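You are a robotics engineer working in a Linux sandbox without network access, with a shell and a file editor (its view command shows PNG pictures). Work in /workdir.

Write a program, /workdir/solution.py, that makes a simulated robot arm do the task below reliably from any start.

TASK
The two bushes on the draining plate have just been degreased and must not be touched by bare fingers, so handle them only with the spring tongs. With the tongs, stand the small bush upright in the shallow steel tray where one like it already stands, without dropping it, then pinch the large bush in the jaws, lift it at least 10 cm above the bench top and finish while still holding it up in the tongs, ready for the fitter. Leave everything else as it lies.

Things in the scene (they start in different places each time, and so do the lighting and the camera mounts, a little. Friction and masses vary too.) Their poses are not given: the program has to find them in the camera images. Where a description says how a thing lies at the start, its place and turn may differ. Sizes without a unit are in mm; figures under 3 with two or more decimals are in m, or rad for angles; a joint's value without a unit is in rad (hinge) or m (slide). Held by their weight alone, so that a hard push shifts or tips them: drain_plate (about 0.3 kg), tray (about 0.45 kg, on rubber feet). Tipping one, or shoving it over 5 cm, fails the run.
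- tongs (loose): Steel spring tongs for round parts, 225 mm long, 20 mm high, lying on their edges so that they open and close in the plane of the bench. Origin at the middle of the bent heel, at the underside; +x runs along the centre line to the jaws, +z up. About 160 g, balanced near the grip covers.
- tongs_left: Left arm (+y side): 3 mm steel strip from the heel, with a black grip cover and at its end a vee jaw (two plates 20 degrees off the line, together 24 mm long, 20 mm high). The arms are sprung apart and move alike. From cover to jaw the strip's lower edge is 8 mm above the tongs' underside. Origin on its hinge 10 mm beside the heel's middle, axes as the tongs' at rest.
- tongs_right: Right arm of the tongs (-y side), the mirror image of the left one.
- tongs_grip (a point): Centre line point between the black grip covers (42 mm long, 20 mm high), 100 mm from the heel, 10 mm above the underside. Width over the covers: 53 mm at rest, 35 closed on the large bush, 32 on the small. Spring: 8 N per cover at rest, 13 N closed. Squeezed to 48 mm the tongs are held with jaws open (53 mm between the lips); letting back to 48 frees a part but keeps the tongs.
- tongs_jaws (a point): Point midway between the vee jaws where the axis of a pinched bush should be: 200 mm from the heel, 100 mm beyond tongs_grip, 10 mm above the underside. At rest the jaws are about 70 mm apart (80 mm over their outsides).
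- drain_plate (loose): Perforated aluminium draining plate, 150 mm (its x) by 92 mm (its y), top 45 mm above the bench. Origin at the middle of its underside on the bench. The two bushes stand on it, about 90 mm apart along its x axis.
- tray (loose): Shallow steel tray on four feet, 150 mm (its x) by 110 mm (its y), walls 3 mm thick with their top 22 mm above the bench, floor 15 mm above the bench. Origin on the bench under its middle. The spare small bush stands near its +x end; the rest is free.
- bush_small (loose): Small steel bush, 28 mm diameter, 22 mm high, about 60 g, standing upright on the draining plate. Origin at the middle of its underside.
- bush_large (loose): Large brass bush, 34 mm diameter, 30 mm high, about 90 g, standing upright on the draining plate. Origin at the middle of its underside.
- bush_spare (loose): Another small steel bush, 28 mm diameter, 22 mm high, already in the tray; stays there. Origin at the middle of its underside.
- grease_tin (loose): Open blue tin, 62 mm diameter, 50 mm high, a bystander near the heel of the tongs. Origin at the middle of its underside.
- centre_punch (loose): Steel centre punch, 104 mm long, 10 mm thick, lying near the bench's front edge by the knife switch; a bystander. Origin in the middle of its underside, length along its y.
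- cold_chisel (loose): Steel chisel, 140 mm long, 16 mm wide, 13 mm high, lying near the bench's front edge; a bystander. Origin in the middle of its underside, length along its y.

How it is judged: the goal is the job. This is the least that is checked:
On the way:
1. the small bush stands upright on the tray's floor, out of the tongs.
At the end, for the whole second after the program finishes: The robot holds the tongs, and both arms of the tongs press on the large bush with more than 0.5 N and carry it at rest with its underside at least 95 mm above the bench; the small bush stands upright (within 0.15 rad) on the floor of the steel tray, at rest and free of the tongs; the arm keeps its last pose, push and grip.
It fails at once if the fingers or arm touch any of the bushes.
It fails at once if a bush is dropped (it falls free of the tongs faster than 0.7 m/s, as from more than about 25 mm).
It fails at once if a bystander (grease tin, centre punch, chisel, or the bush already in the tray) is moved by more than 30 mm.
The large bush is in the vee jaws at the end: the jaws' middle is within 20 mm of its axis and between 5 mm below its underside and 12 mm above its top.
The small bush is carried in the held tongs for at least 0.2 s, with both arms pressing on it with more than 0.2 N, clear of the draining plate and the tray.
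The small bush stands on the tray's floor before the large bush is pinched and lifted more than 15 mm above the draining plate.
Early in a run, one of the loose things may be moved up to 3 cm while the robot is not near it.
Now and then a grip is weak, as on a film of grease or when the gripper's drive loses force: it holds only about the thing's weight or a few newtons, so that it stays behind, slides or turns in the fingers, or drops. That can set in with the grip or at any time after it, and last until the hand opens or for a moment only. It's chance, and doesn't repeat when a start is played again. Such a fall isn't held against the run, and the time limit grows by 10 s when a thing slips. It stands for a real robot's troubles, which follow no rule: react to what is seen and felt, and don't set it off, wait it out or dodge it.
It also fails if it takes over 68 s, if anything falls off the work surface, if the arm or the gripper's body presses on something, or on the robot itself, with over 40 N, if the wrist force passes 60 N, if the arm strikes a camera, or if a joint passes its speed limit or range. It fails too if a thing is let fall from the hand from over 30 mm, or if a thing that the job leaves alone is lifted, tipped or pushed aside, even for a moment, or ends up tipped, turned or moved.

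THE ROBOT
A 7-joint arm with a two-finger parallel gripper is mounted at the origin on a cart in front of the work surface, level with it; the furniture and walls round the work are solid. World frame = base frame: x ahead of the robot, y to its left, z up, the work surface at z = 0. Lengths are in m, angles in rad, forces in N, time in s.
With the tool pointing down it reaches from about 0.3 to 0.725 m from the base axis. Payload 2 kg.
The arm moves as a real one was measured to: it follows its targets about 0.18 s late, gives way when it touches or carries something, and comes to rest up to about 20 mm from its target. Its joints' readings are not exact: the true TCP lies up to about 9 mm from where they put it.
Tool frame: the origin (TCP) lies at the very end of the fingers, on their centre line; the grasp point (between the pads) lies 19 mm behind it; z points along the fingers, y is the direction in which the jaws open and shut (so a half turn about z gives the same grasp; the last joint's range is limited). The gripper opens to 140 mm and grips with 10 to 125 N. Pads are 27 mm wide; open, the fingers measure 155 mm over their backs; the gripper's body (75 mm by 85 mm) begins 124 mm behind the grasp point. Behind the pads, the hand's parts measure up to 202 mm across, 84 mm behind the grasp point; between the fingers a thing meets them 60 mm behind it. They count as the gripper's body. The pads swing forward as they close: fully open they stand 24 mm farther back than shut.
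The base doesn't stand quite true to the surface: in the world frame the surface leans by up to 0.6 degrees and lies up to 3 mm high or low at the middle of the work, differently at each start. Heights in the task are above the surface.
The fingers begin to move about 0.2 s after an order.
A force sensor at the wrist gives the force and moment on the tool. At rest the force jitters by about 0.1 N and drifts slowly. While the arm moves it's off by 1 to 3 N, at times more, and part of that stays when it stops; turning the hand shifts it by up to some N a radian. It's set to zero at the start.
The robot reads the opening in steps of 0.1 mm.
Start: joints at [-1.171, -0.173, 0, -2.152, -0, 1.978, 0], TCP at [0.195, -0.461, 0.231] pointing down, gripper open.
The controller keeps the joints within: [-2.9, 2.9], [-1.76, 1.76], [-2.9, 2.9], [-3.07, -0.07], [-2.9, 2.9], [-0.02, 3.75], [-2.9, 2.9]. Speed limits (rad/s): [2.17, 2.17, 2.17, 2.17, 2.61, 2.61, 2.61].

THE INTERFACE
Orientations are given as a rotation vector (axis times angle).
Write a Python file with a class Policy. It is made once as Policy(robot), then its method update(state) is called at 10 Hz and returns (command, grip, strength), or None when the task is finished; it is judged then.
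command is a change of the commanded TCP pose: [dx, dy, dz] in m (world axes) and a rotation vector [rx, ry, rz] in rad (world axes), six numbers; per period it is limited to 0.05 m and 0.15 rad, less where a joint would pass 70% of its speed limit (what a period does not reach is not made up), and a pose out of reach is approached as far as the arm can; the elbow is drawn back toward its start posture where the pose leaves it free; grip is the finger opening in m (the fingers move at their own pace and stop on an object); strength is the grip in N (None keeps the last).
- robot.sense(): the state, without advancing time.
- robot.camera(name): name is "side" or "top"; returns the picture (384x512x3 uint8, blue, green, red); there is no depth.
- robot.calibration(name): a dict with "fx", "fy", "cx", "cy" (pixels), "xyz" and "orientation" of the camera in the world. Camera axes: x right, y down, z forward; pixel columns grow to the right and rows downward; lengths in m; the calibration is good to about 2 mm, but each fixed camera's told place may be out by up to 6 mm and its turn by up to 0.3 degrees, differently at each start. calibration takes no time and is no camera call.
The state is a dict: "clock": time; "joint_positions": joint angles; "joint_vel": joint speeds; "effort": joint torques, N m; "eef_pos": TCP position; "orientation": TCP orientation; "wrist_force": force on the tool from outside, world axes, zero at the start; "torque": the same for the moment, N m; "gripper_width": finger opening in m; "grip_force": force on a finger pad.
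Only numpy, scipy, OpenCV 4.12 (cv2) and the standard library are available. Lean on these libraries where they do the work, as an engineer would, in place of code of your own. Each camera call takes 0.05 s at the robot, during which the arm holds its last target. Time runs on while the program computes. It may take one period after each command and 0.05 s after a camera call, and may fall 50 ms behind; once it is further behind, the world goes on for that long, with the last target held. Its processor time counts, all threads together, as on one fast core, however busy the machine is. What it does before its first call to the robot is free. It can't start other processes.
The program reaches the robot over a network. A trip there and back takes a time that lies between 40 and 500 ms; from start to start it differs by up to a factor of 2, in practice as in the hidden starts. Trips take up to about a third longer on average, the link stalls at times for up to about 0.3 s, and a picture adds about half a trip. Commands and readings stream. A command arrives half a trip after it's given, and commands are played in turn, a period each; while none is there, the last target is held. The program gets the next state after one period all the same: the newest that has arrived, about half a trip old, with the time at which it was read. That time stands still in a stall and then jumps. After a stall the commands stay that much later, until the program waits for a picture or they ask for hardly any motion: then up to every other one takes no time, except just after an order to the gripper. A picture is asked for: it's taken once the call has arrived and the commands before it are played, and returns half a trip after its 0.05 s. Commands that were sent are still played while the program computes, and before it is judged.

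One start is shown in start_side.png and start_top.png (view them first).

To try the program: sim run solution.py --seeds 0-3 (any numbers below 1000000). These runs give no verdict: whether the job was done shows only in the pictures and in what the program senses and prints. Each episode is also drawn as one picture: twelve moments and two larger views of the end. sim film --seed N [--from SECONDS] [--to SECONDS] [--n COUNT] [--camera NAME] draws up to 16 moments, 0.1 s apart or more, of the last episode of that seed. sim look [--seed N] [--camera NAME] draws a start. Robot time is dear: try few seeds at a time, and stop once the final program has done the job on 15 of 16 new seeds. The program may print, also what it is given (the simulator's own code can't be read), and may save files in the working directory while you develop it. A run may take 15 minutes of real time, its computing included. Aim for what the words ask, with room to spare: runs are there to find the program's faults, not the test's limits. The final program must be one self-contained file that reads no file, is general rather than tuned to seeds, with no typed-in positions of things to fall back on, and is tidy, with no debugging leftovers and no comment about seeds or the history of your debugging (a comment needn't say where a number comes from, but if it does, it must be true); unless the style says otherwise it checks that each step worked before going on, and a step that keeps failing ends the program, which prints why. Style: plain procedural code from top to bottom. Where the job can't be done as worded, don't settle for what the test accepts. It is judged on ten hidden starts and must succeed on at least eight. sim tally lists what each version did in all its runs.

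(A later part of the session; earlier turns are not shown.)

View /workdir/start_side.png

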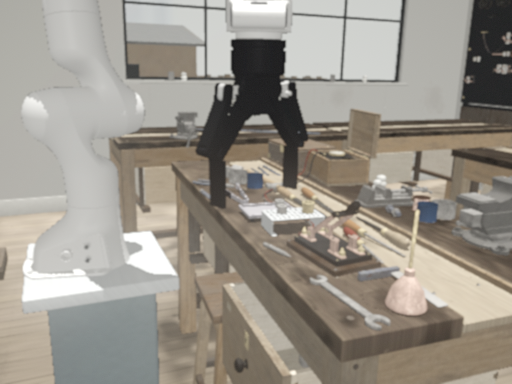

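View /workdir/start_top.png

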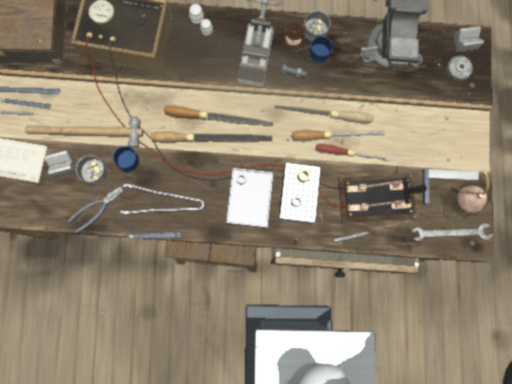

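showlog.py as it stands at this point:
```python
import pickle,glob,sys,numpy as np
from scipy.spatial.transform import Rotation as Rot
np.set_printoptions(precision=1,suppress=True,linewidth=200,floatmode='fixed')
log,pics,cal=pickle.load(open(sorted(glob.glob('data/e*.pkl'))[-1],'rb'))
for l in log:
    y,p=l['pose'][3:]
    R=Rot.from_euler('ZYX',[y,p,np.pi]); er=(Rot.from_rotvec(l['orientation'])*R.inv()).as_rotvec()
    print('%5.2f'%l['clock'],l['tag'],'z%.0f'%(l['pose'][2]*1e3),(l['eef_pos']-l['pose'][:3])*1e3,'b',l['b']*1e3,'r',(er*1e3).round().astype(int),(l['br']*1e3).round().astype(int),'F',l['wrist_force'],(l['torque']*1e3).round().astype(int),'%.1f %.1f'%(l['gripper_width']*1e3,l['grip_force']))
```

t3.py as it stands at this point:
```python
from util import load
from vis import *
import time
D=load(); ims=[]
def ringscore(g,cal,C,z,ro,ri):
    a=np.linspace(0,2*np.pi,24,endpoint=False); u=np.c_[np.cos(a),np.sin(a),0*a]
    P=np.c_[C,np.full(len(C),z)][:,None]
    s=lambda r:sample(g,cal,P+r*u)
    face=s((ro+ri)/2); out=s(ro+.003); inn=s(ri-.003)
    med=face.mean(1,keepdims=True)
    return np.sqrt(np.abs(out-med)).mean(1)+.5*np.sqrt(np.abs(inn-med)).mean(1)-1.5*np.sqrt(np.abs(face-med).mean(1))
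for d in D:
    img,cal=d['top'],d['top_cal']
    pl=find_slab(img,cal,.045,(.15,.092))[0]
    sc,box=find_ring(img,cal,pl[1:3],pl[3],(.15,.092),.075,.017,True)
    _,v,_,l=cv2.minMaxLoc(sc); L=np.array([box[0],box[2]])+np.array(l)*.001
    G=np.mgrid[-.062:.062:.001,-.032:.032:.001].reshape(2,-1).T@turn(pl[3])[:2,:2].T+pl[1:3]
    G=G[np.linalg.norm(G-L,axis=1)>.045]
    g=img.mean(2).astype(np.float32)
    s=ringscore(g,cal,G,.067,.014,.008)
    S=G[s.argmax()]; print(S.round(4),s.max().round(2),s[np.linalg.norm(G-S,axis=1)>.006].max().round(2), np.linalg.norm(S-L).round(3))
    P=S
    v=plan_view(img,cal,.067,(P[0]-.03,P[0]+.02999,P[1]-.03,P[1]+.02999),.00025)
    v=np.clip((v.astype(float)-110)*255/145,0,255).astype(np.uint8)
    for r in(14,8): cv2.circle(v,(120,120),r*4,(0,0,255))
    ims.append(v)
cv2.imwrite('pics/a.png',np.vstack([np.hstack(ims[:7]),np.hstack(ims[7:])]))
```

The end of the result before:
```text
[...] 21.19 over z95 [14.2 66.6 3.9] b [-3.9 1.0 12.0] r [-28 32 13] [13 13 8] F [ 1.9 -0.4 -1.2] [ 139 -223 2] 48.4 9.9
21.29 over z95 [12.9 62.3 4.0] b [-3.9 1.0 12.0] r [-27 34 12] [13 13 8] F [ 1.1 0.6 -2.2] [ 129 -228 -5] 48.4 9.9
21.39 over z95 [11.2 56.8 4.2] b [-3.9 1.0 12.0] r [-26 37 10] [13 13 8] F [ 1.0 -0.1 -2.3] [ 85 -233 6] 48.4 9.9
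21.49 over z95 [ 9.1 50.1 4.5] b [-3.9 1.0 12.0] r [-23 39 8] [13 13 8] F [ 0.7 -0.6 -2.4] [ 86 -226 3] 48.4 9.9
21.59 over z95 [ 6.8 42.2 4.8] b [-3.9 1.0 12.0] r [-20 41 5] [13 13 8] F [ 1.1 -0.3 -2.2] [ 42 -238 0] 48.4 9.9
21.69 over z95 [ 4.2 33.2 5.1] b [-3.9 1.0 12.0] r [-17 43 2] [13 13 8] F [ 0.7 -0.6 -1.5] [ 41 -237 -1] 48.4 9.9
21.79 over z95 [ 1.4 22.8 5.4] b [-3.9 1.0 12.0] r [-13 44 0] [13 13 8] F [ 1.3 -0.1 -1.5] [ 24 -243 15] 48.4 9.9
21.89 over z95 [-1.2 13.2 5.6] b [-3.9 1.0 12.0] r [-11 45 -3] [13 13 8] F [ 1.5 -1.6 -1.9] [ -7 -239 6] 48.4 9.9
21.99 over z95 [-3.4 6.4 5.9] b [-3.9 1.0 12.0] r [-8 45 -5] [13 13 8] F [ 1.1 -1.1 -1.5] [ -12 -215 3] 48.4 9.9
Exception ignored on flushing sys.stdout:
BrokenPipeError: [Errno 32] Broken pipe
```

```bash
cd /workdir; python3 showlog.py | sed 's/  */ /g' | tail -n +206 | awk 'NR%4==0'; python3 -c "
import pickle,glob,cv2,numpy as np
log,pics,cal=pickle.load(open(sorted(glob.glob('data/e*.pkl'))[-1],'rb'))
k=3
f=lambda im:cv2.resize(im,None,fx=k,fy=k,interpolation=cv2.INTER_CUBIC)
ims=[np.hstack([f(p[1][130:270,80:360]),f(p[2][120:260,150:350])]) for p in pics[1:]]
cv2.imwrite('pics/a.png',np.vstack(ims[:3]));cv2.imwrite('pics/b.png',np.vstack(ims[3:]))
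"
```

View /workdir/pics/a.png

View /workdir/pics/b.png

View /workdir/pics/film_15_0.png

```text
22.49 over z95 [-6.0 1.2 6.1] b [-2.1 0.7 10.2] r [-6 44 -6] [15 -1 10] F [ 1.4 -0.2 -2.0] [ 76 -247 10] 48.4 9.9
22.89 over z95 [-2.9 1.7 3.3] b [ 0.5 -0.2 7.2] r [-1 28 -5] [ 17 -22 13] F [ 1.7 0.2 -1.7] [ 67 -211 -4] 48.4 9.9
23.29 over z95 [-1.2 1.6 -0.0] b [ 1.5 -1.2 6.7] r [ 4 11 -3] [ 16 -32 15] F [ 1.2 -0.3 -1.6] [ 37 -155 -5] 48.4 9.9
23.69 over z95 [-0.8 0.6 -0.2] b [ 2.0 -1.8 6.9] r [3 2 0] [ 14 -35 16] F [ 0.9 -0.7 -1.6] [ 39 -143 6] 48.4 9.9
24.41 pitch z100 [-0.4 0.6 -5.3] b [ 2.1 -1.8 6.9] r [57 -1 2] [ 13 -35 16] F [ 1.3 -0.6 -1.8] [ 44 -127 -14] 48.4 9.9
24.81 pitch z115 [ 1.2 1.1 -17.2] b [ 2.1 -1.8 6.9] r [147 -21 32] [ 13 -35 16] F [ 0.8 -0.3 -2.3] [ 213 -106 16] 48.4 9.9
25.21 pitch z120 [-2.7 -0.3 -3.7] b [ 2.1 -1.8 6.9] r [ 70 -29 34] [ 13 -35 16] F [ 1.4 -0.8 -1.8] [565 -1 -2] 48.4 9.9
25.61 pitch z120 [-1.3 -0.4 0.5] b [ 2.1 -1.8 6.9] r [ 29 -31 33] [ 13 -35 16] F [ 1.5 -0.7 -2.5] [690 -28 4] 48.4 9.9
26.01 pitch z120 [-1.5 -1.1 0.3] b [ 2.9 -1.4 6.8] r [ 25 -27 29] [ -3 -18 -3] F [ 1.1 -0.8 -1.9] [668 -28 8] 48.4 9.9
26.41 pitch z120 [-1.1 -0.8 0.7] b [ 3.8 -0.7 6.3] r [ 11 -12 12] [-13 -7 -14] F [ 1.2 -1.0 -2.6] [711 -75 -4] 48.4 9.9
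27.27 pitch2 z120 [ 0.7 1.3 -0.7] b [ 3.9 -0.6 6.2] r [-25 0 1] [-15 -5 -17] F [ 1.4 -0.9 -2.7] [ 742 -134 11] 48.4 9.9
27.68 pitch2 z120 [ 1.6 -2.7 -1.3] b [ 3.9 -0.6 6.2] r [-178 4 -14] [-15 -5 -17] F [ 0.9 -0.4 -3.1] [ 725 -132 3] 48.4 9.9
28.07 pitch2 z121 [ 6.9 -0.4 -1.6] b [ 3.9 -0.6 6.2] r [-229 24 -21] [-15 -5 -17] F [ 1.6 -0.4 -1.5] [ 363 -221 3] 48.4 9.9
28.42 pitch2 z121 [ 5.3 -3.3 -0.8] b [ 3.9 -0.6 6.2] r [-183 29 -18] [-15 -5 -17] F [ 0.8 -0.7 -1.1] [-169 -203 -12] 48.4 9.9
28.88 pitch2 z121 [ 2.7 -4.9 -1.1] b [ 3.9 -0.6 6.2] r [-69 28 -17] [-15 -5 -17] F [ 0.8 -0.7 -1.2] [-480 -190 -11] 48.4 9.9
29.27 pitch2 z121 [ 2.4 -3.3 -1.2] b [3.2 0.3 6.6] r [-46 28 -16] [ -1 -13 -12] F [ 1.5 -0.8 -1.1] [-548 -203 -8] 48.4 9.9
29.68 pitch2 z121 [ 2.8 -3.2 -1.0] b [1.6 2.4 7.3] r [-37 25 -15] [ 25 -30 -2] F [ 1.5 -0.5 -1.4] [-544 -187 -18] 48.4 9.9
30.07 pitch2 z121 [ 1.5 -1.3 -0.7] b [0.4 3.6 7.8] r [-10 11 -5] [ 37 -39 3] F [ 1.6 -0.7 -0.8] [-635 -151 -14] 48.4 9.9
30.96 back z112 [-1.3 0.1 9.5] b [0.4 3.6 7.8] r [102 -5 5] [ 37 -39 3] F [ 1.4 -1.1 -0.3] [-728 -122 -20] 48.4 9.9
31.36 back z98 [-4.9 2.9 18.8] b [0.4 3.6 7.8] r [161 -13 23] [ 37 -39 3] F [ 1.3 -0.5 -0.8] [-460 -113 -18] 48.4 9.9
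31.76 back z95 [-12.3 4.1 6.8] b [0.4 3.6 7.8] r [ 56 -14 21] [ 37 -39 3] F [ 0.9 0.6 -1.3] [-77 -56 -4] 48.4 9.9
32.16 back z95 [-11.6 3.2 3.7] b [2.1 3.1 7.3] r [ 36 -14 21] [ 31 -37 0] F [ 1.4 -0.4 -1.2] [ -48 -106 -11] 48.4 9.9
32.56 back z95 [-8.7 2.1 3.9] b [8.3 1.5 4.9] r [ 29 -17 16] [ 11 -28 -11] F [ 1.1 -0.5 -1.4] [-43 -72 -10] 48.4 9.9
32.96 back z95 [0.3 1.0 0.8] b [10.1 0.7 3.6] r [ 14 -18 5] [ 0 -17 -17] F [ 1.4 -0.7 -1.7] [ 3 -82 -1] 48.4 9.9
33.36 steps z95 [ 2.7 1.2 -1.7] b [9.8 0.5 3.6] r [ 7 -17 0] [ -2 -15 -17] F [ 1.6 -0.6 -1.5] [ 36 -84 0] 48.4 9.9
33.76 steps z95 [ 6.2 2.3 -1.9] b [9.8 0.5 3.6] r [ 7 -18 0] [ -2 -15 -17] F [ 1.3 -0.4 -1.8] [ 27 -83 -9] 48.4 9.9
34.16 steps z95 [ 9.3 2.3 -1.9] b [9.8 0.5 3.6] r [ 7 -18 0] [ -2 -15 -17] F [ 1.3 -0.5 -1.6] [ 36 -78 -5] 48.4 9.9
34.55 steps z95 [ 9.2 2.3 -2.0] b [9.8 0.5 3.6] r [ 6 -18 -1] [ -2 -15 -17] F [ 1.4 -0.5 -1.7] [ 35 -91 0] 48.4 9.9
34.96 steps z95 [ 9.2 -0.8 -2.0] b [9.8 0.5 3.6] r [ 6 -18 -1] [ -2 -15 -17] F [ 1.5 -0.6 -1.7] [ 41 -93 0] 48.4 9.9
35.36 steps z95 [ 9.0 -0.3 -2.0] b [9.8 0.5 3.6] r [ 6 -18 -3] [ -2 -15 -17] F [ 1.4 -0.5 -1.7] [ 24 -81 -2] 48.4 9.9
35.76 steps z98 [ 8.9 -0.1 -5.0] b [9.8 0.5 3.6] r [ 6 -18 -2] [ -2 -15 -17] F [ 1.5 -0.6 -1.7] [ 26 -88 -6] 48.4 9.9
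36.16 steps z98 [ 9.0 0.1 -4.2] b [9.8 0.5 3.6] r [ 6 -17 -2] [ -2 -15 -17] F [ 1.3 -0.6 -1.4] [ 26 -80 -9] 48.4 9.9
36.56 steps z95 [ 8.9 0.3 -1.2] b [9.8 0.5 3.6] r [ 6 -17 -2] [ -2 -15 -17] F [ 1.5 -0.6 -1.6] [ 30 -89 0] 48.4 9.9
36.96 steps z95 [ 8.9 0.4 -1.2] b [9.8 0.5 3.6] r [ 5 -17 -2] [ -2 -15 -17] F [ 1.4 -0.5 -1.3] [ 35 -91 2] 48.4 9.9
```

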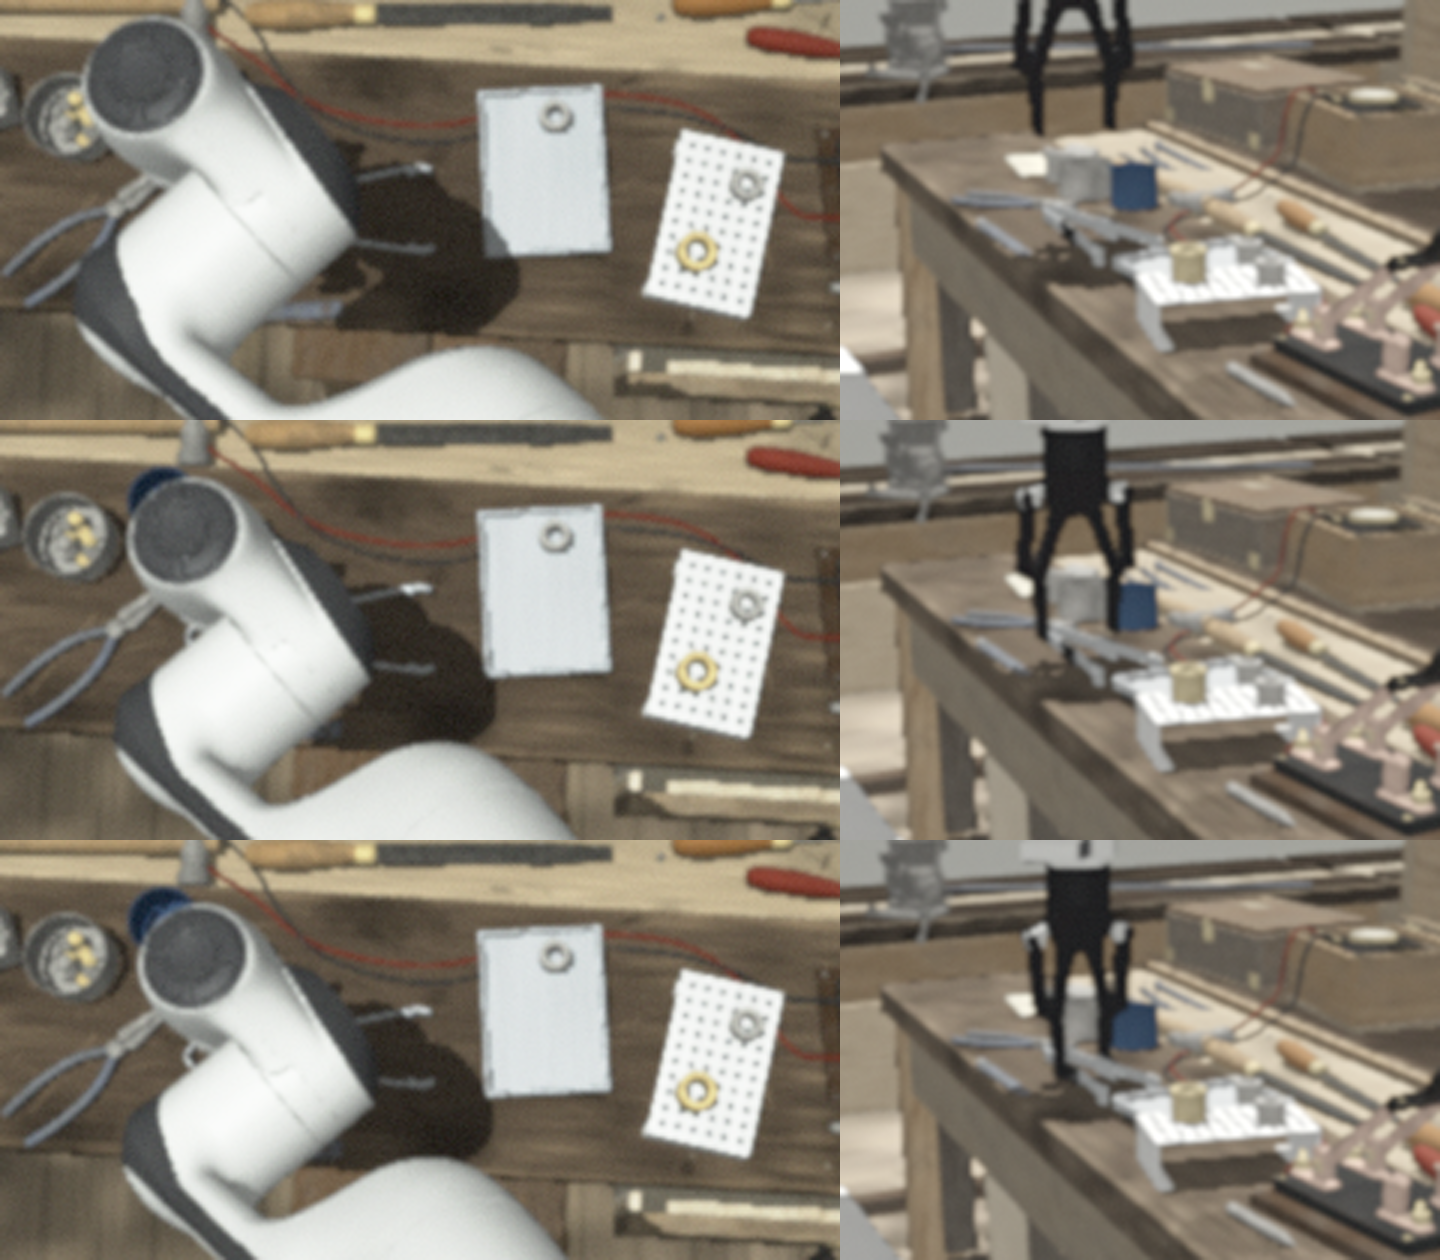

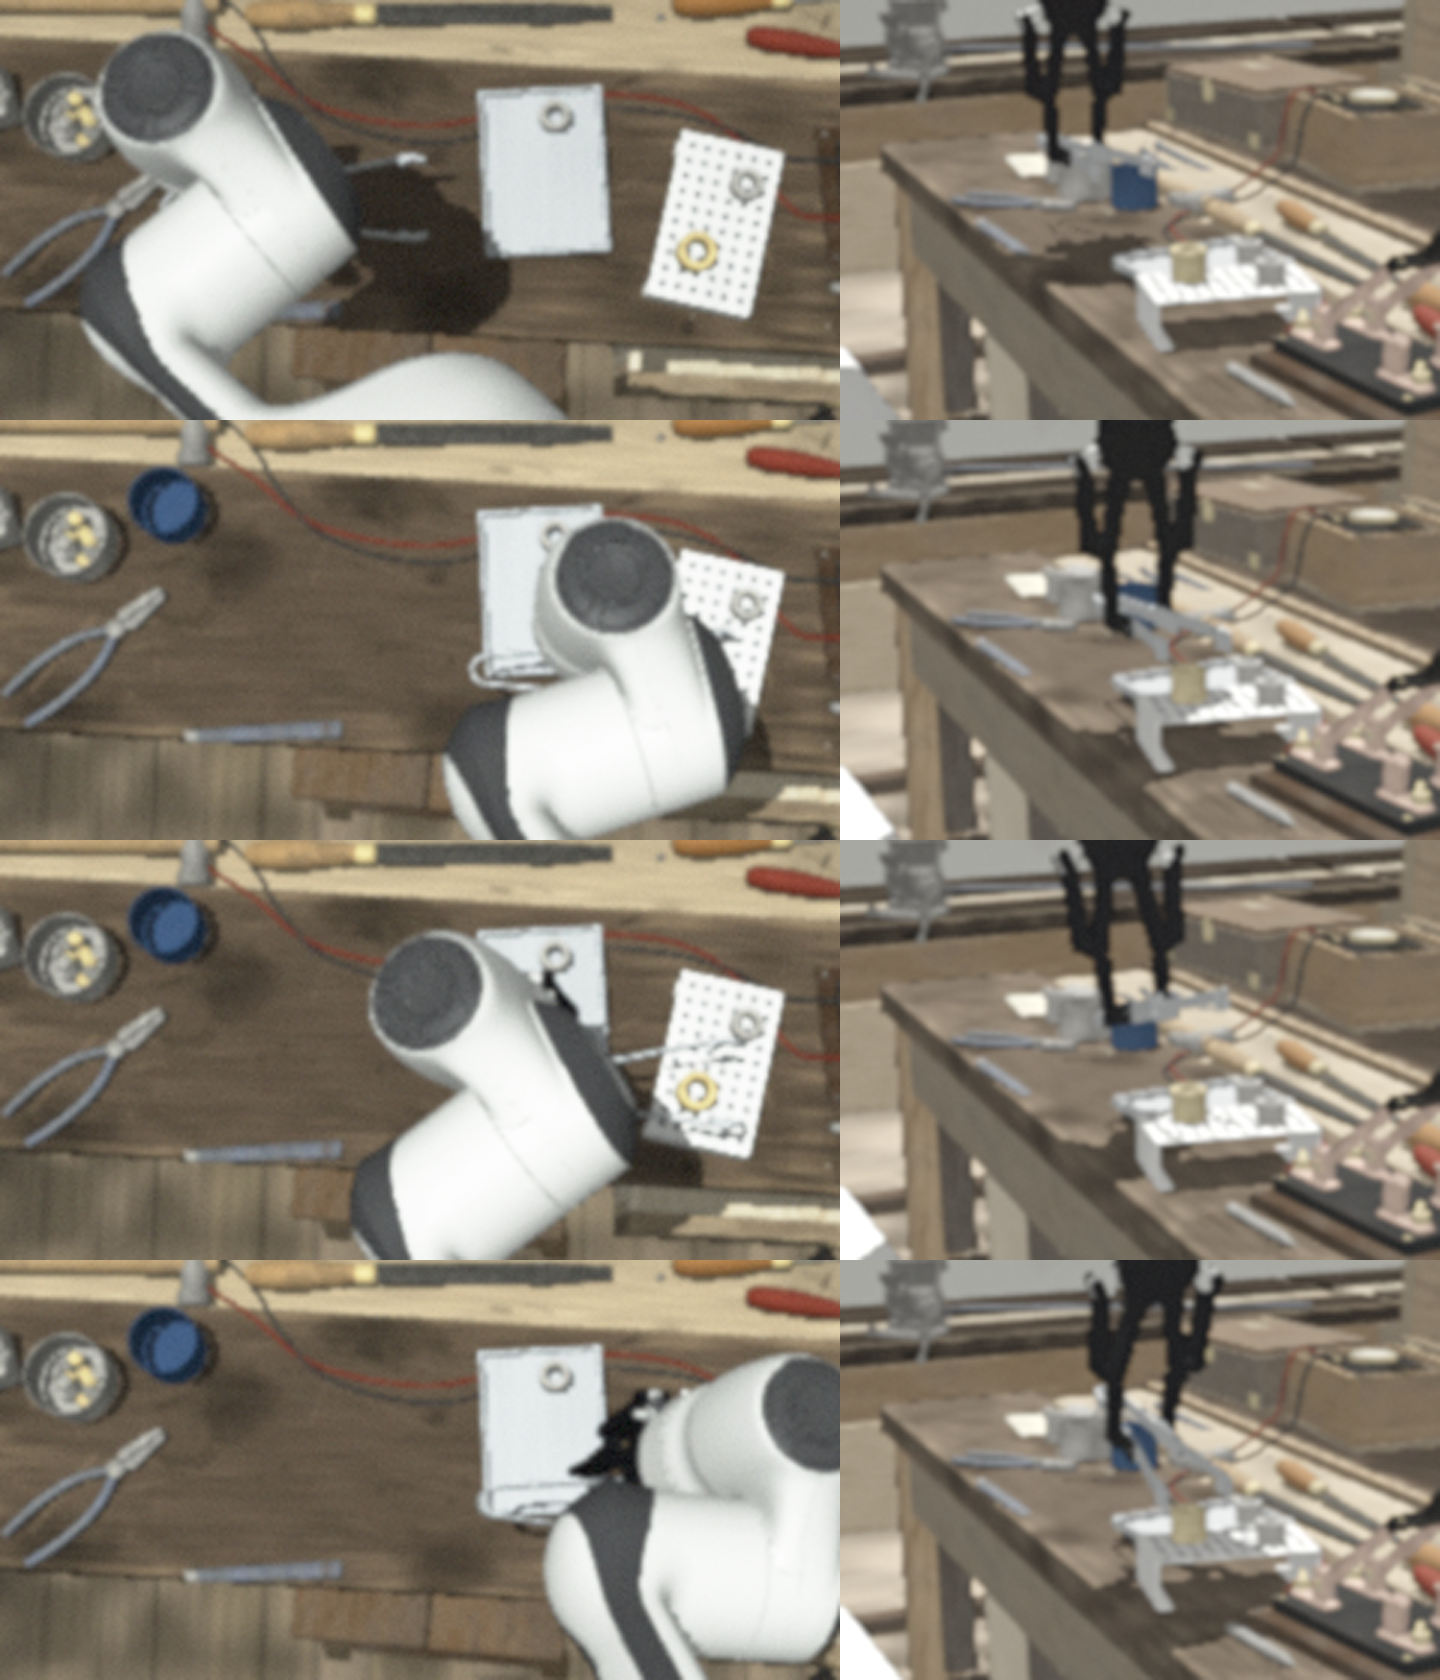

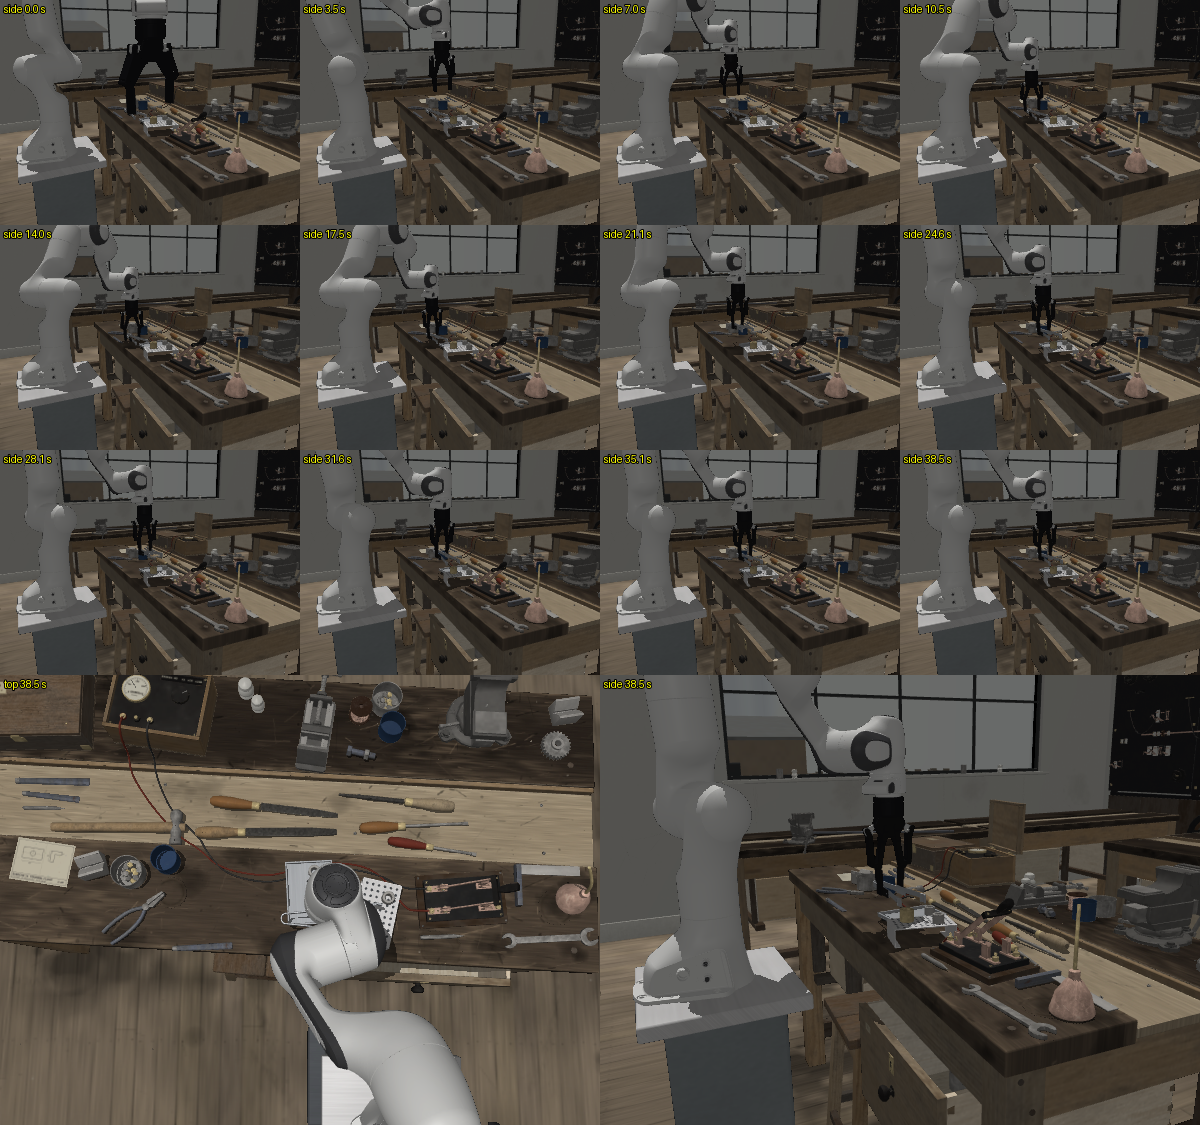

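```bash
cd /workdir; cat > kin.py <<'E'
import numpy as np
from scipy.spatial.transform import Rotation as Rot
DH=[(0,.333,0),(0,0,-1),(0,.316,1),(.0825,0,1),(-.0825,.384,-1),(0,0,1),(.088,0,1)]
def frames(q):
    R=np.eye(3);p=np.zeros(3);O=[];Z=[]
    for (a,d,al),t in zip(DH,q):
        p=p+R[:,0]*a; R=R@Rot.from_euler('XZ',[al*np.pi/2,t]).as_matrix(); p=p+R[:,2]*d
        O.append(p);Z.append(R[:,2])
    return np.array(O),np.array(Z),R
def jac(q,tcp):
    O,Z,_=frames(q); return np.vstack([np.cross(Z,tcp-O).T,Z.T])
E
cat > fit.py <<'E'
import pickle,glob,sys
from kin import *
from scipy.optimize import least_squares
np.set_printoptions(precision=1,suppress=True,linewidth=200)
log,pics,cal=pickle.load(open(sorted(glob.glob('data/e*.pkl'))[0],'rb'))
l=log[0];O,Z,R=frames(l['joint_positions']);print((l['eef_pos']-O[-1])@R*1e3,(Rot.from_matrix(R).inv()*Rot.from_rotvec(l['orientation'])).as_rotvec())
t=np.array([l['clock'] for l in log]);q=np.array([l['joint_positions'] for l in log])
J=np.array([jac(l['joint_positions'],l['eef_pos']) for l in log])
P=np.array([l['pose'][:3]+l['b'] for l in log]);RC=Rot.concatenate([Rot.from_rotvec(l['br'])*Rot.from_euler('ZYX',[*l['pose'][3:],np.pi]) for l in log])
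pm=np.array([l['eef_pos'] for l in log]);RM=Rot.from_rotvec([l['orientation'] for l in log])
V=np.array([l['joint_vel'] for l in log])
k=3
ix=np.array([i for i in range(8,len(log)) if log[i]['tag'] not in('touch','grip') and not 13<t[i]<17.5 and np.abs(V[i]).max()<.06 and np.abs(P[i]-P[i-5]).max()<.012 and (RC[i]*RC[i-5].inv()).magnitude()<.03])
E=np.c_[P[ix-k]-pm[ix],(RC[ix-k]*RM[ix].inv()).as_rotvec()]
print(len(ix),E.std(0)*1e3)
Kq=np.diag([40,30,50,25,35,25,10.]);Kx=np.diag([400,400,400,15,15,15.])
for mode in('diag','hyb'):
  for eps in(.0005,.001,.002,.004,.008):
    s=np.zeros_like(q)
    for i in range(1,len(q)):
        dq=q[i]-q[i-1]; s[i]=np.clip(s[i-1]+dq/eps,-1,1)
    A=[]
    for i in ix:
        C=J[i] if mode=='diag' else J[i]@np.linalg.inv(Kq+J[i].T@Kx@J[i])*30
        A.append(np.c_[C*s[i],C,C*V[i]])
    A=np.array(A);w=np.array([1,1,1,.3,.3,.3])
    x=np.linalg.lstsq(np.vstack([(A*w[:,None]).reshape(-1,21),np.eye(21)*.05]),np.r_[(E*w).ravel(),np.zeros(21)],rcond=None)[0]
    print(mode,eps,(E-A@x).std(0)*1e3,x[:7]*1e3,x[7:14]*1e3,x[14:]*1e3)
E
python3 fit.py
```

```text
[ -0.   -0.  350.9] [ 0. -0. -0.]
97 [ 3.5  2.2  3.1 15.5 15.3 13.2]
diag 0.0005 [ 2.7  1.3  2.1  6.6 11.3  2.9] [ 2.2  4.8  1.7  2.9 10.8  9.8 20.1] [-14.3 -11.5  12.9   1.2   3.6  -6.3   1. ] [  9.2  83.5  -1.4 108.2  10.5 150.1   4.6]
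diag 0.001 [ 2.8  1.3  2.3  6.7 11.7  3. ] [ 2.1  4.7  1.9  2.1 10.7  8.1 20.1] [-14.7 -11.3  13.3   1.6   3.5  -6.6   1. ] [ 14.6  81.6  -2.5 125.7  13.4 169.5   5.3]
diag 0.002 [ 2.8  1.5  2.3  6.7 11.9  3. ] [ 2.1  4.8  2.1  1.7 10.5  7.4 20.1] [-15.5 -11.2  14.4   1.8   3.2  -6.9   1. ] [ 20.8  78.1  -3.3 131.   21.3 180.9   7.4]
diag 0.004 [ 2.8  1.5  2.4  6.1 12.   2.8] [ 1.8  5.2  2.5  1.  10.8  8.8 20.9] [-16.3 -11.3  15.5   1.9   2.6  -8.3   1.3] [ 31.5  68.6  -3.9 152.5  33.7 155.4   5.2]
diag 0.008 [ 2.8  1.7  2.7  5.7 12.   2.5] [ 1.6  5.1  2.4 -0.1 10.2  8.1 21. ] [-18.6 -11.1  18.    2.3   1.8  -8.6   1.5] [ 38.1  72.2  -1.6 170.7  45.6 145.9  -0.4]
hyb 0.0005 [2.3 1.1 1.4 4.9 8.8 2.5] [ 11.9  28.9 -36.6  16.7  22.6  31.   14.8] [ -2.1 -73.7   9.   48.    7.3  11.8   1.9] [-7.1 22.5 11.2 26.1 16.1 88.3 -5. ]
hyb 0.001 [2.6 1.2 1.5 5.  9.5 2.5] [ 11.5  28.5 -36.3  17.4  22.1  27.6  14.7] [ -3.2 -73.6  11.2  47.8   6.9  10.5   2. ] [ -5.7  24.9  10.6  24.8  17.7 111.5  -4.5]
hyb 0.002 [2.7 1.3 1.6 5.1 9.8 2.6] [ 11.1  28.3 -34.5  17.8  21.1  25.6  14.5] [ -6.  -73.6  16.1  47.7   6.2   9.8   2. ] [ -3.4  26.3   9.4  24.4  21.2 128.5  -4.3]
hyb 0.004 [ 3.   1.2  1.7  5.3 10.1  2.9] [  9.   27.6 -35.1  17.4  19.7  27.7  14.4] [ -9.7 -73.3  20.6  48.7   4.7   5.2   2.1] [  0.3  29.9   8.   25.3  27.6 126.4  -5.9]
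hyb 0.008 [ 3.1  1.2  1.8  5.8 10.5  3.3] [ 10.9  27.8 -31.5  15.8  16.6  25.3  14.1] [-20.1 -73.2  33.8  49.8   3.1   4.2   2.1] [  1.2  32.6   7.3  29.6  32.6 144.4  -7.9]
```

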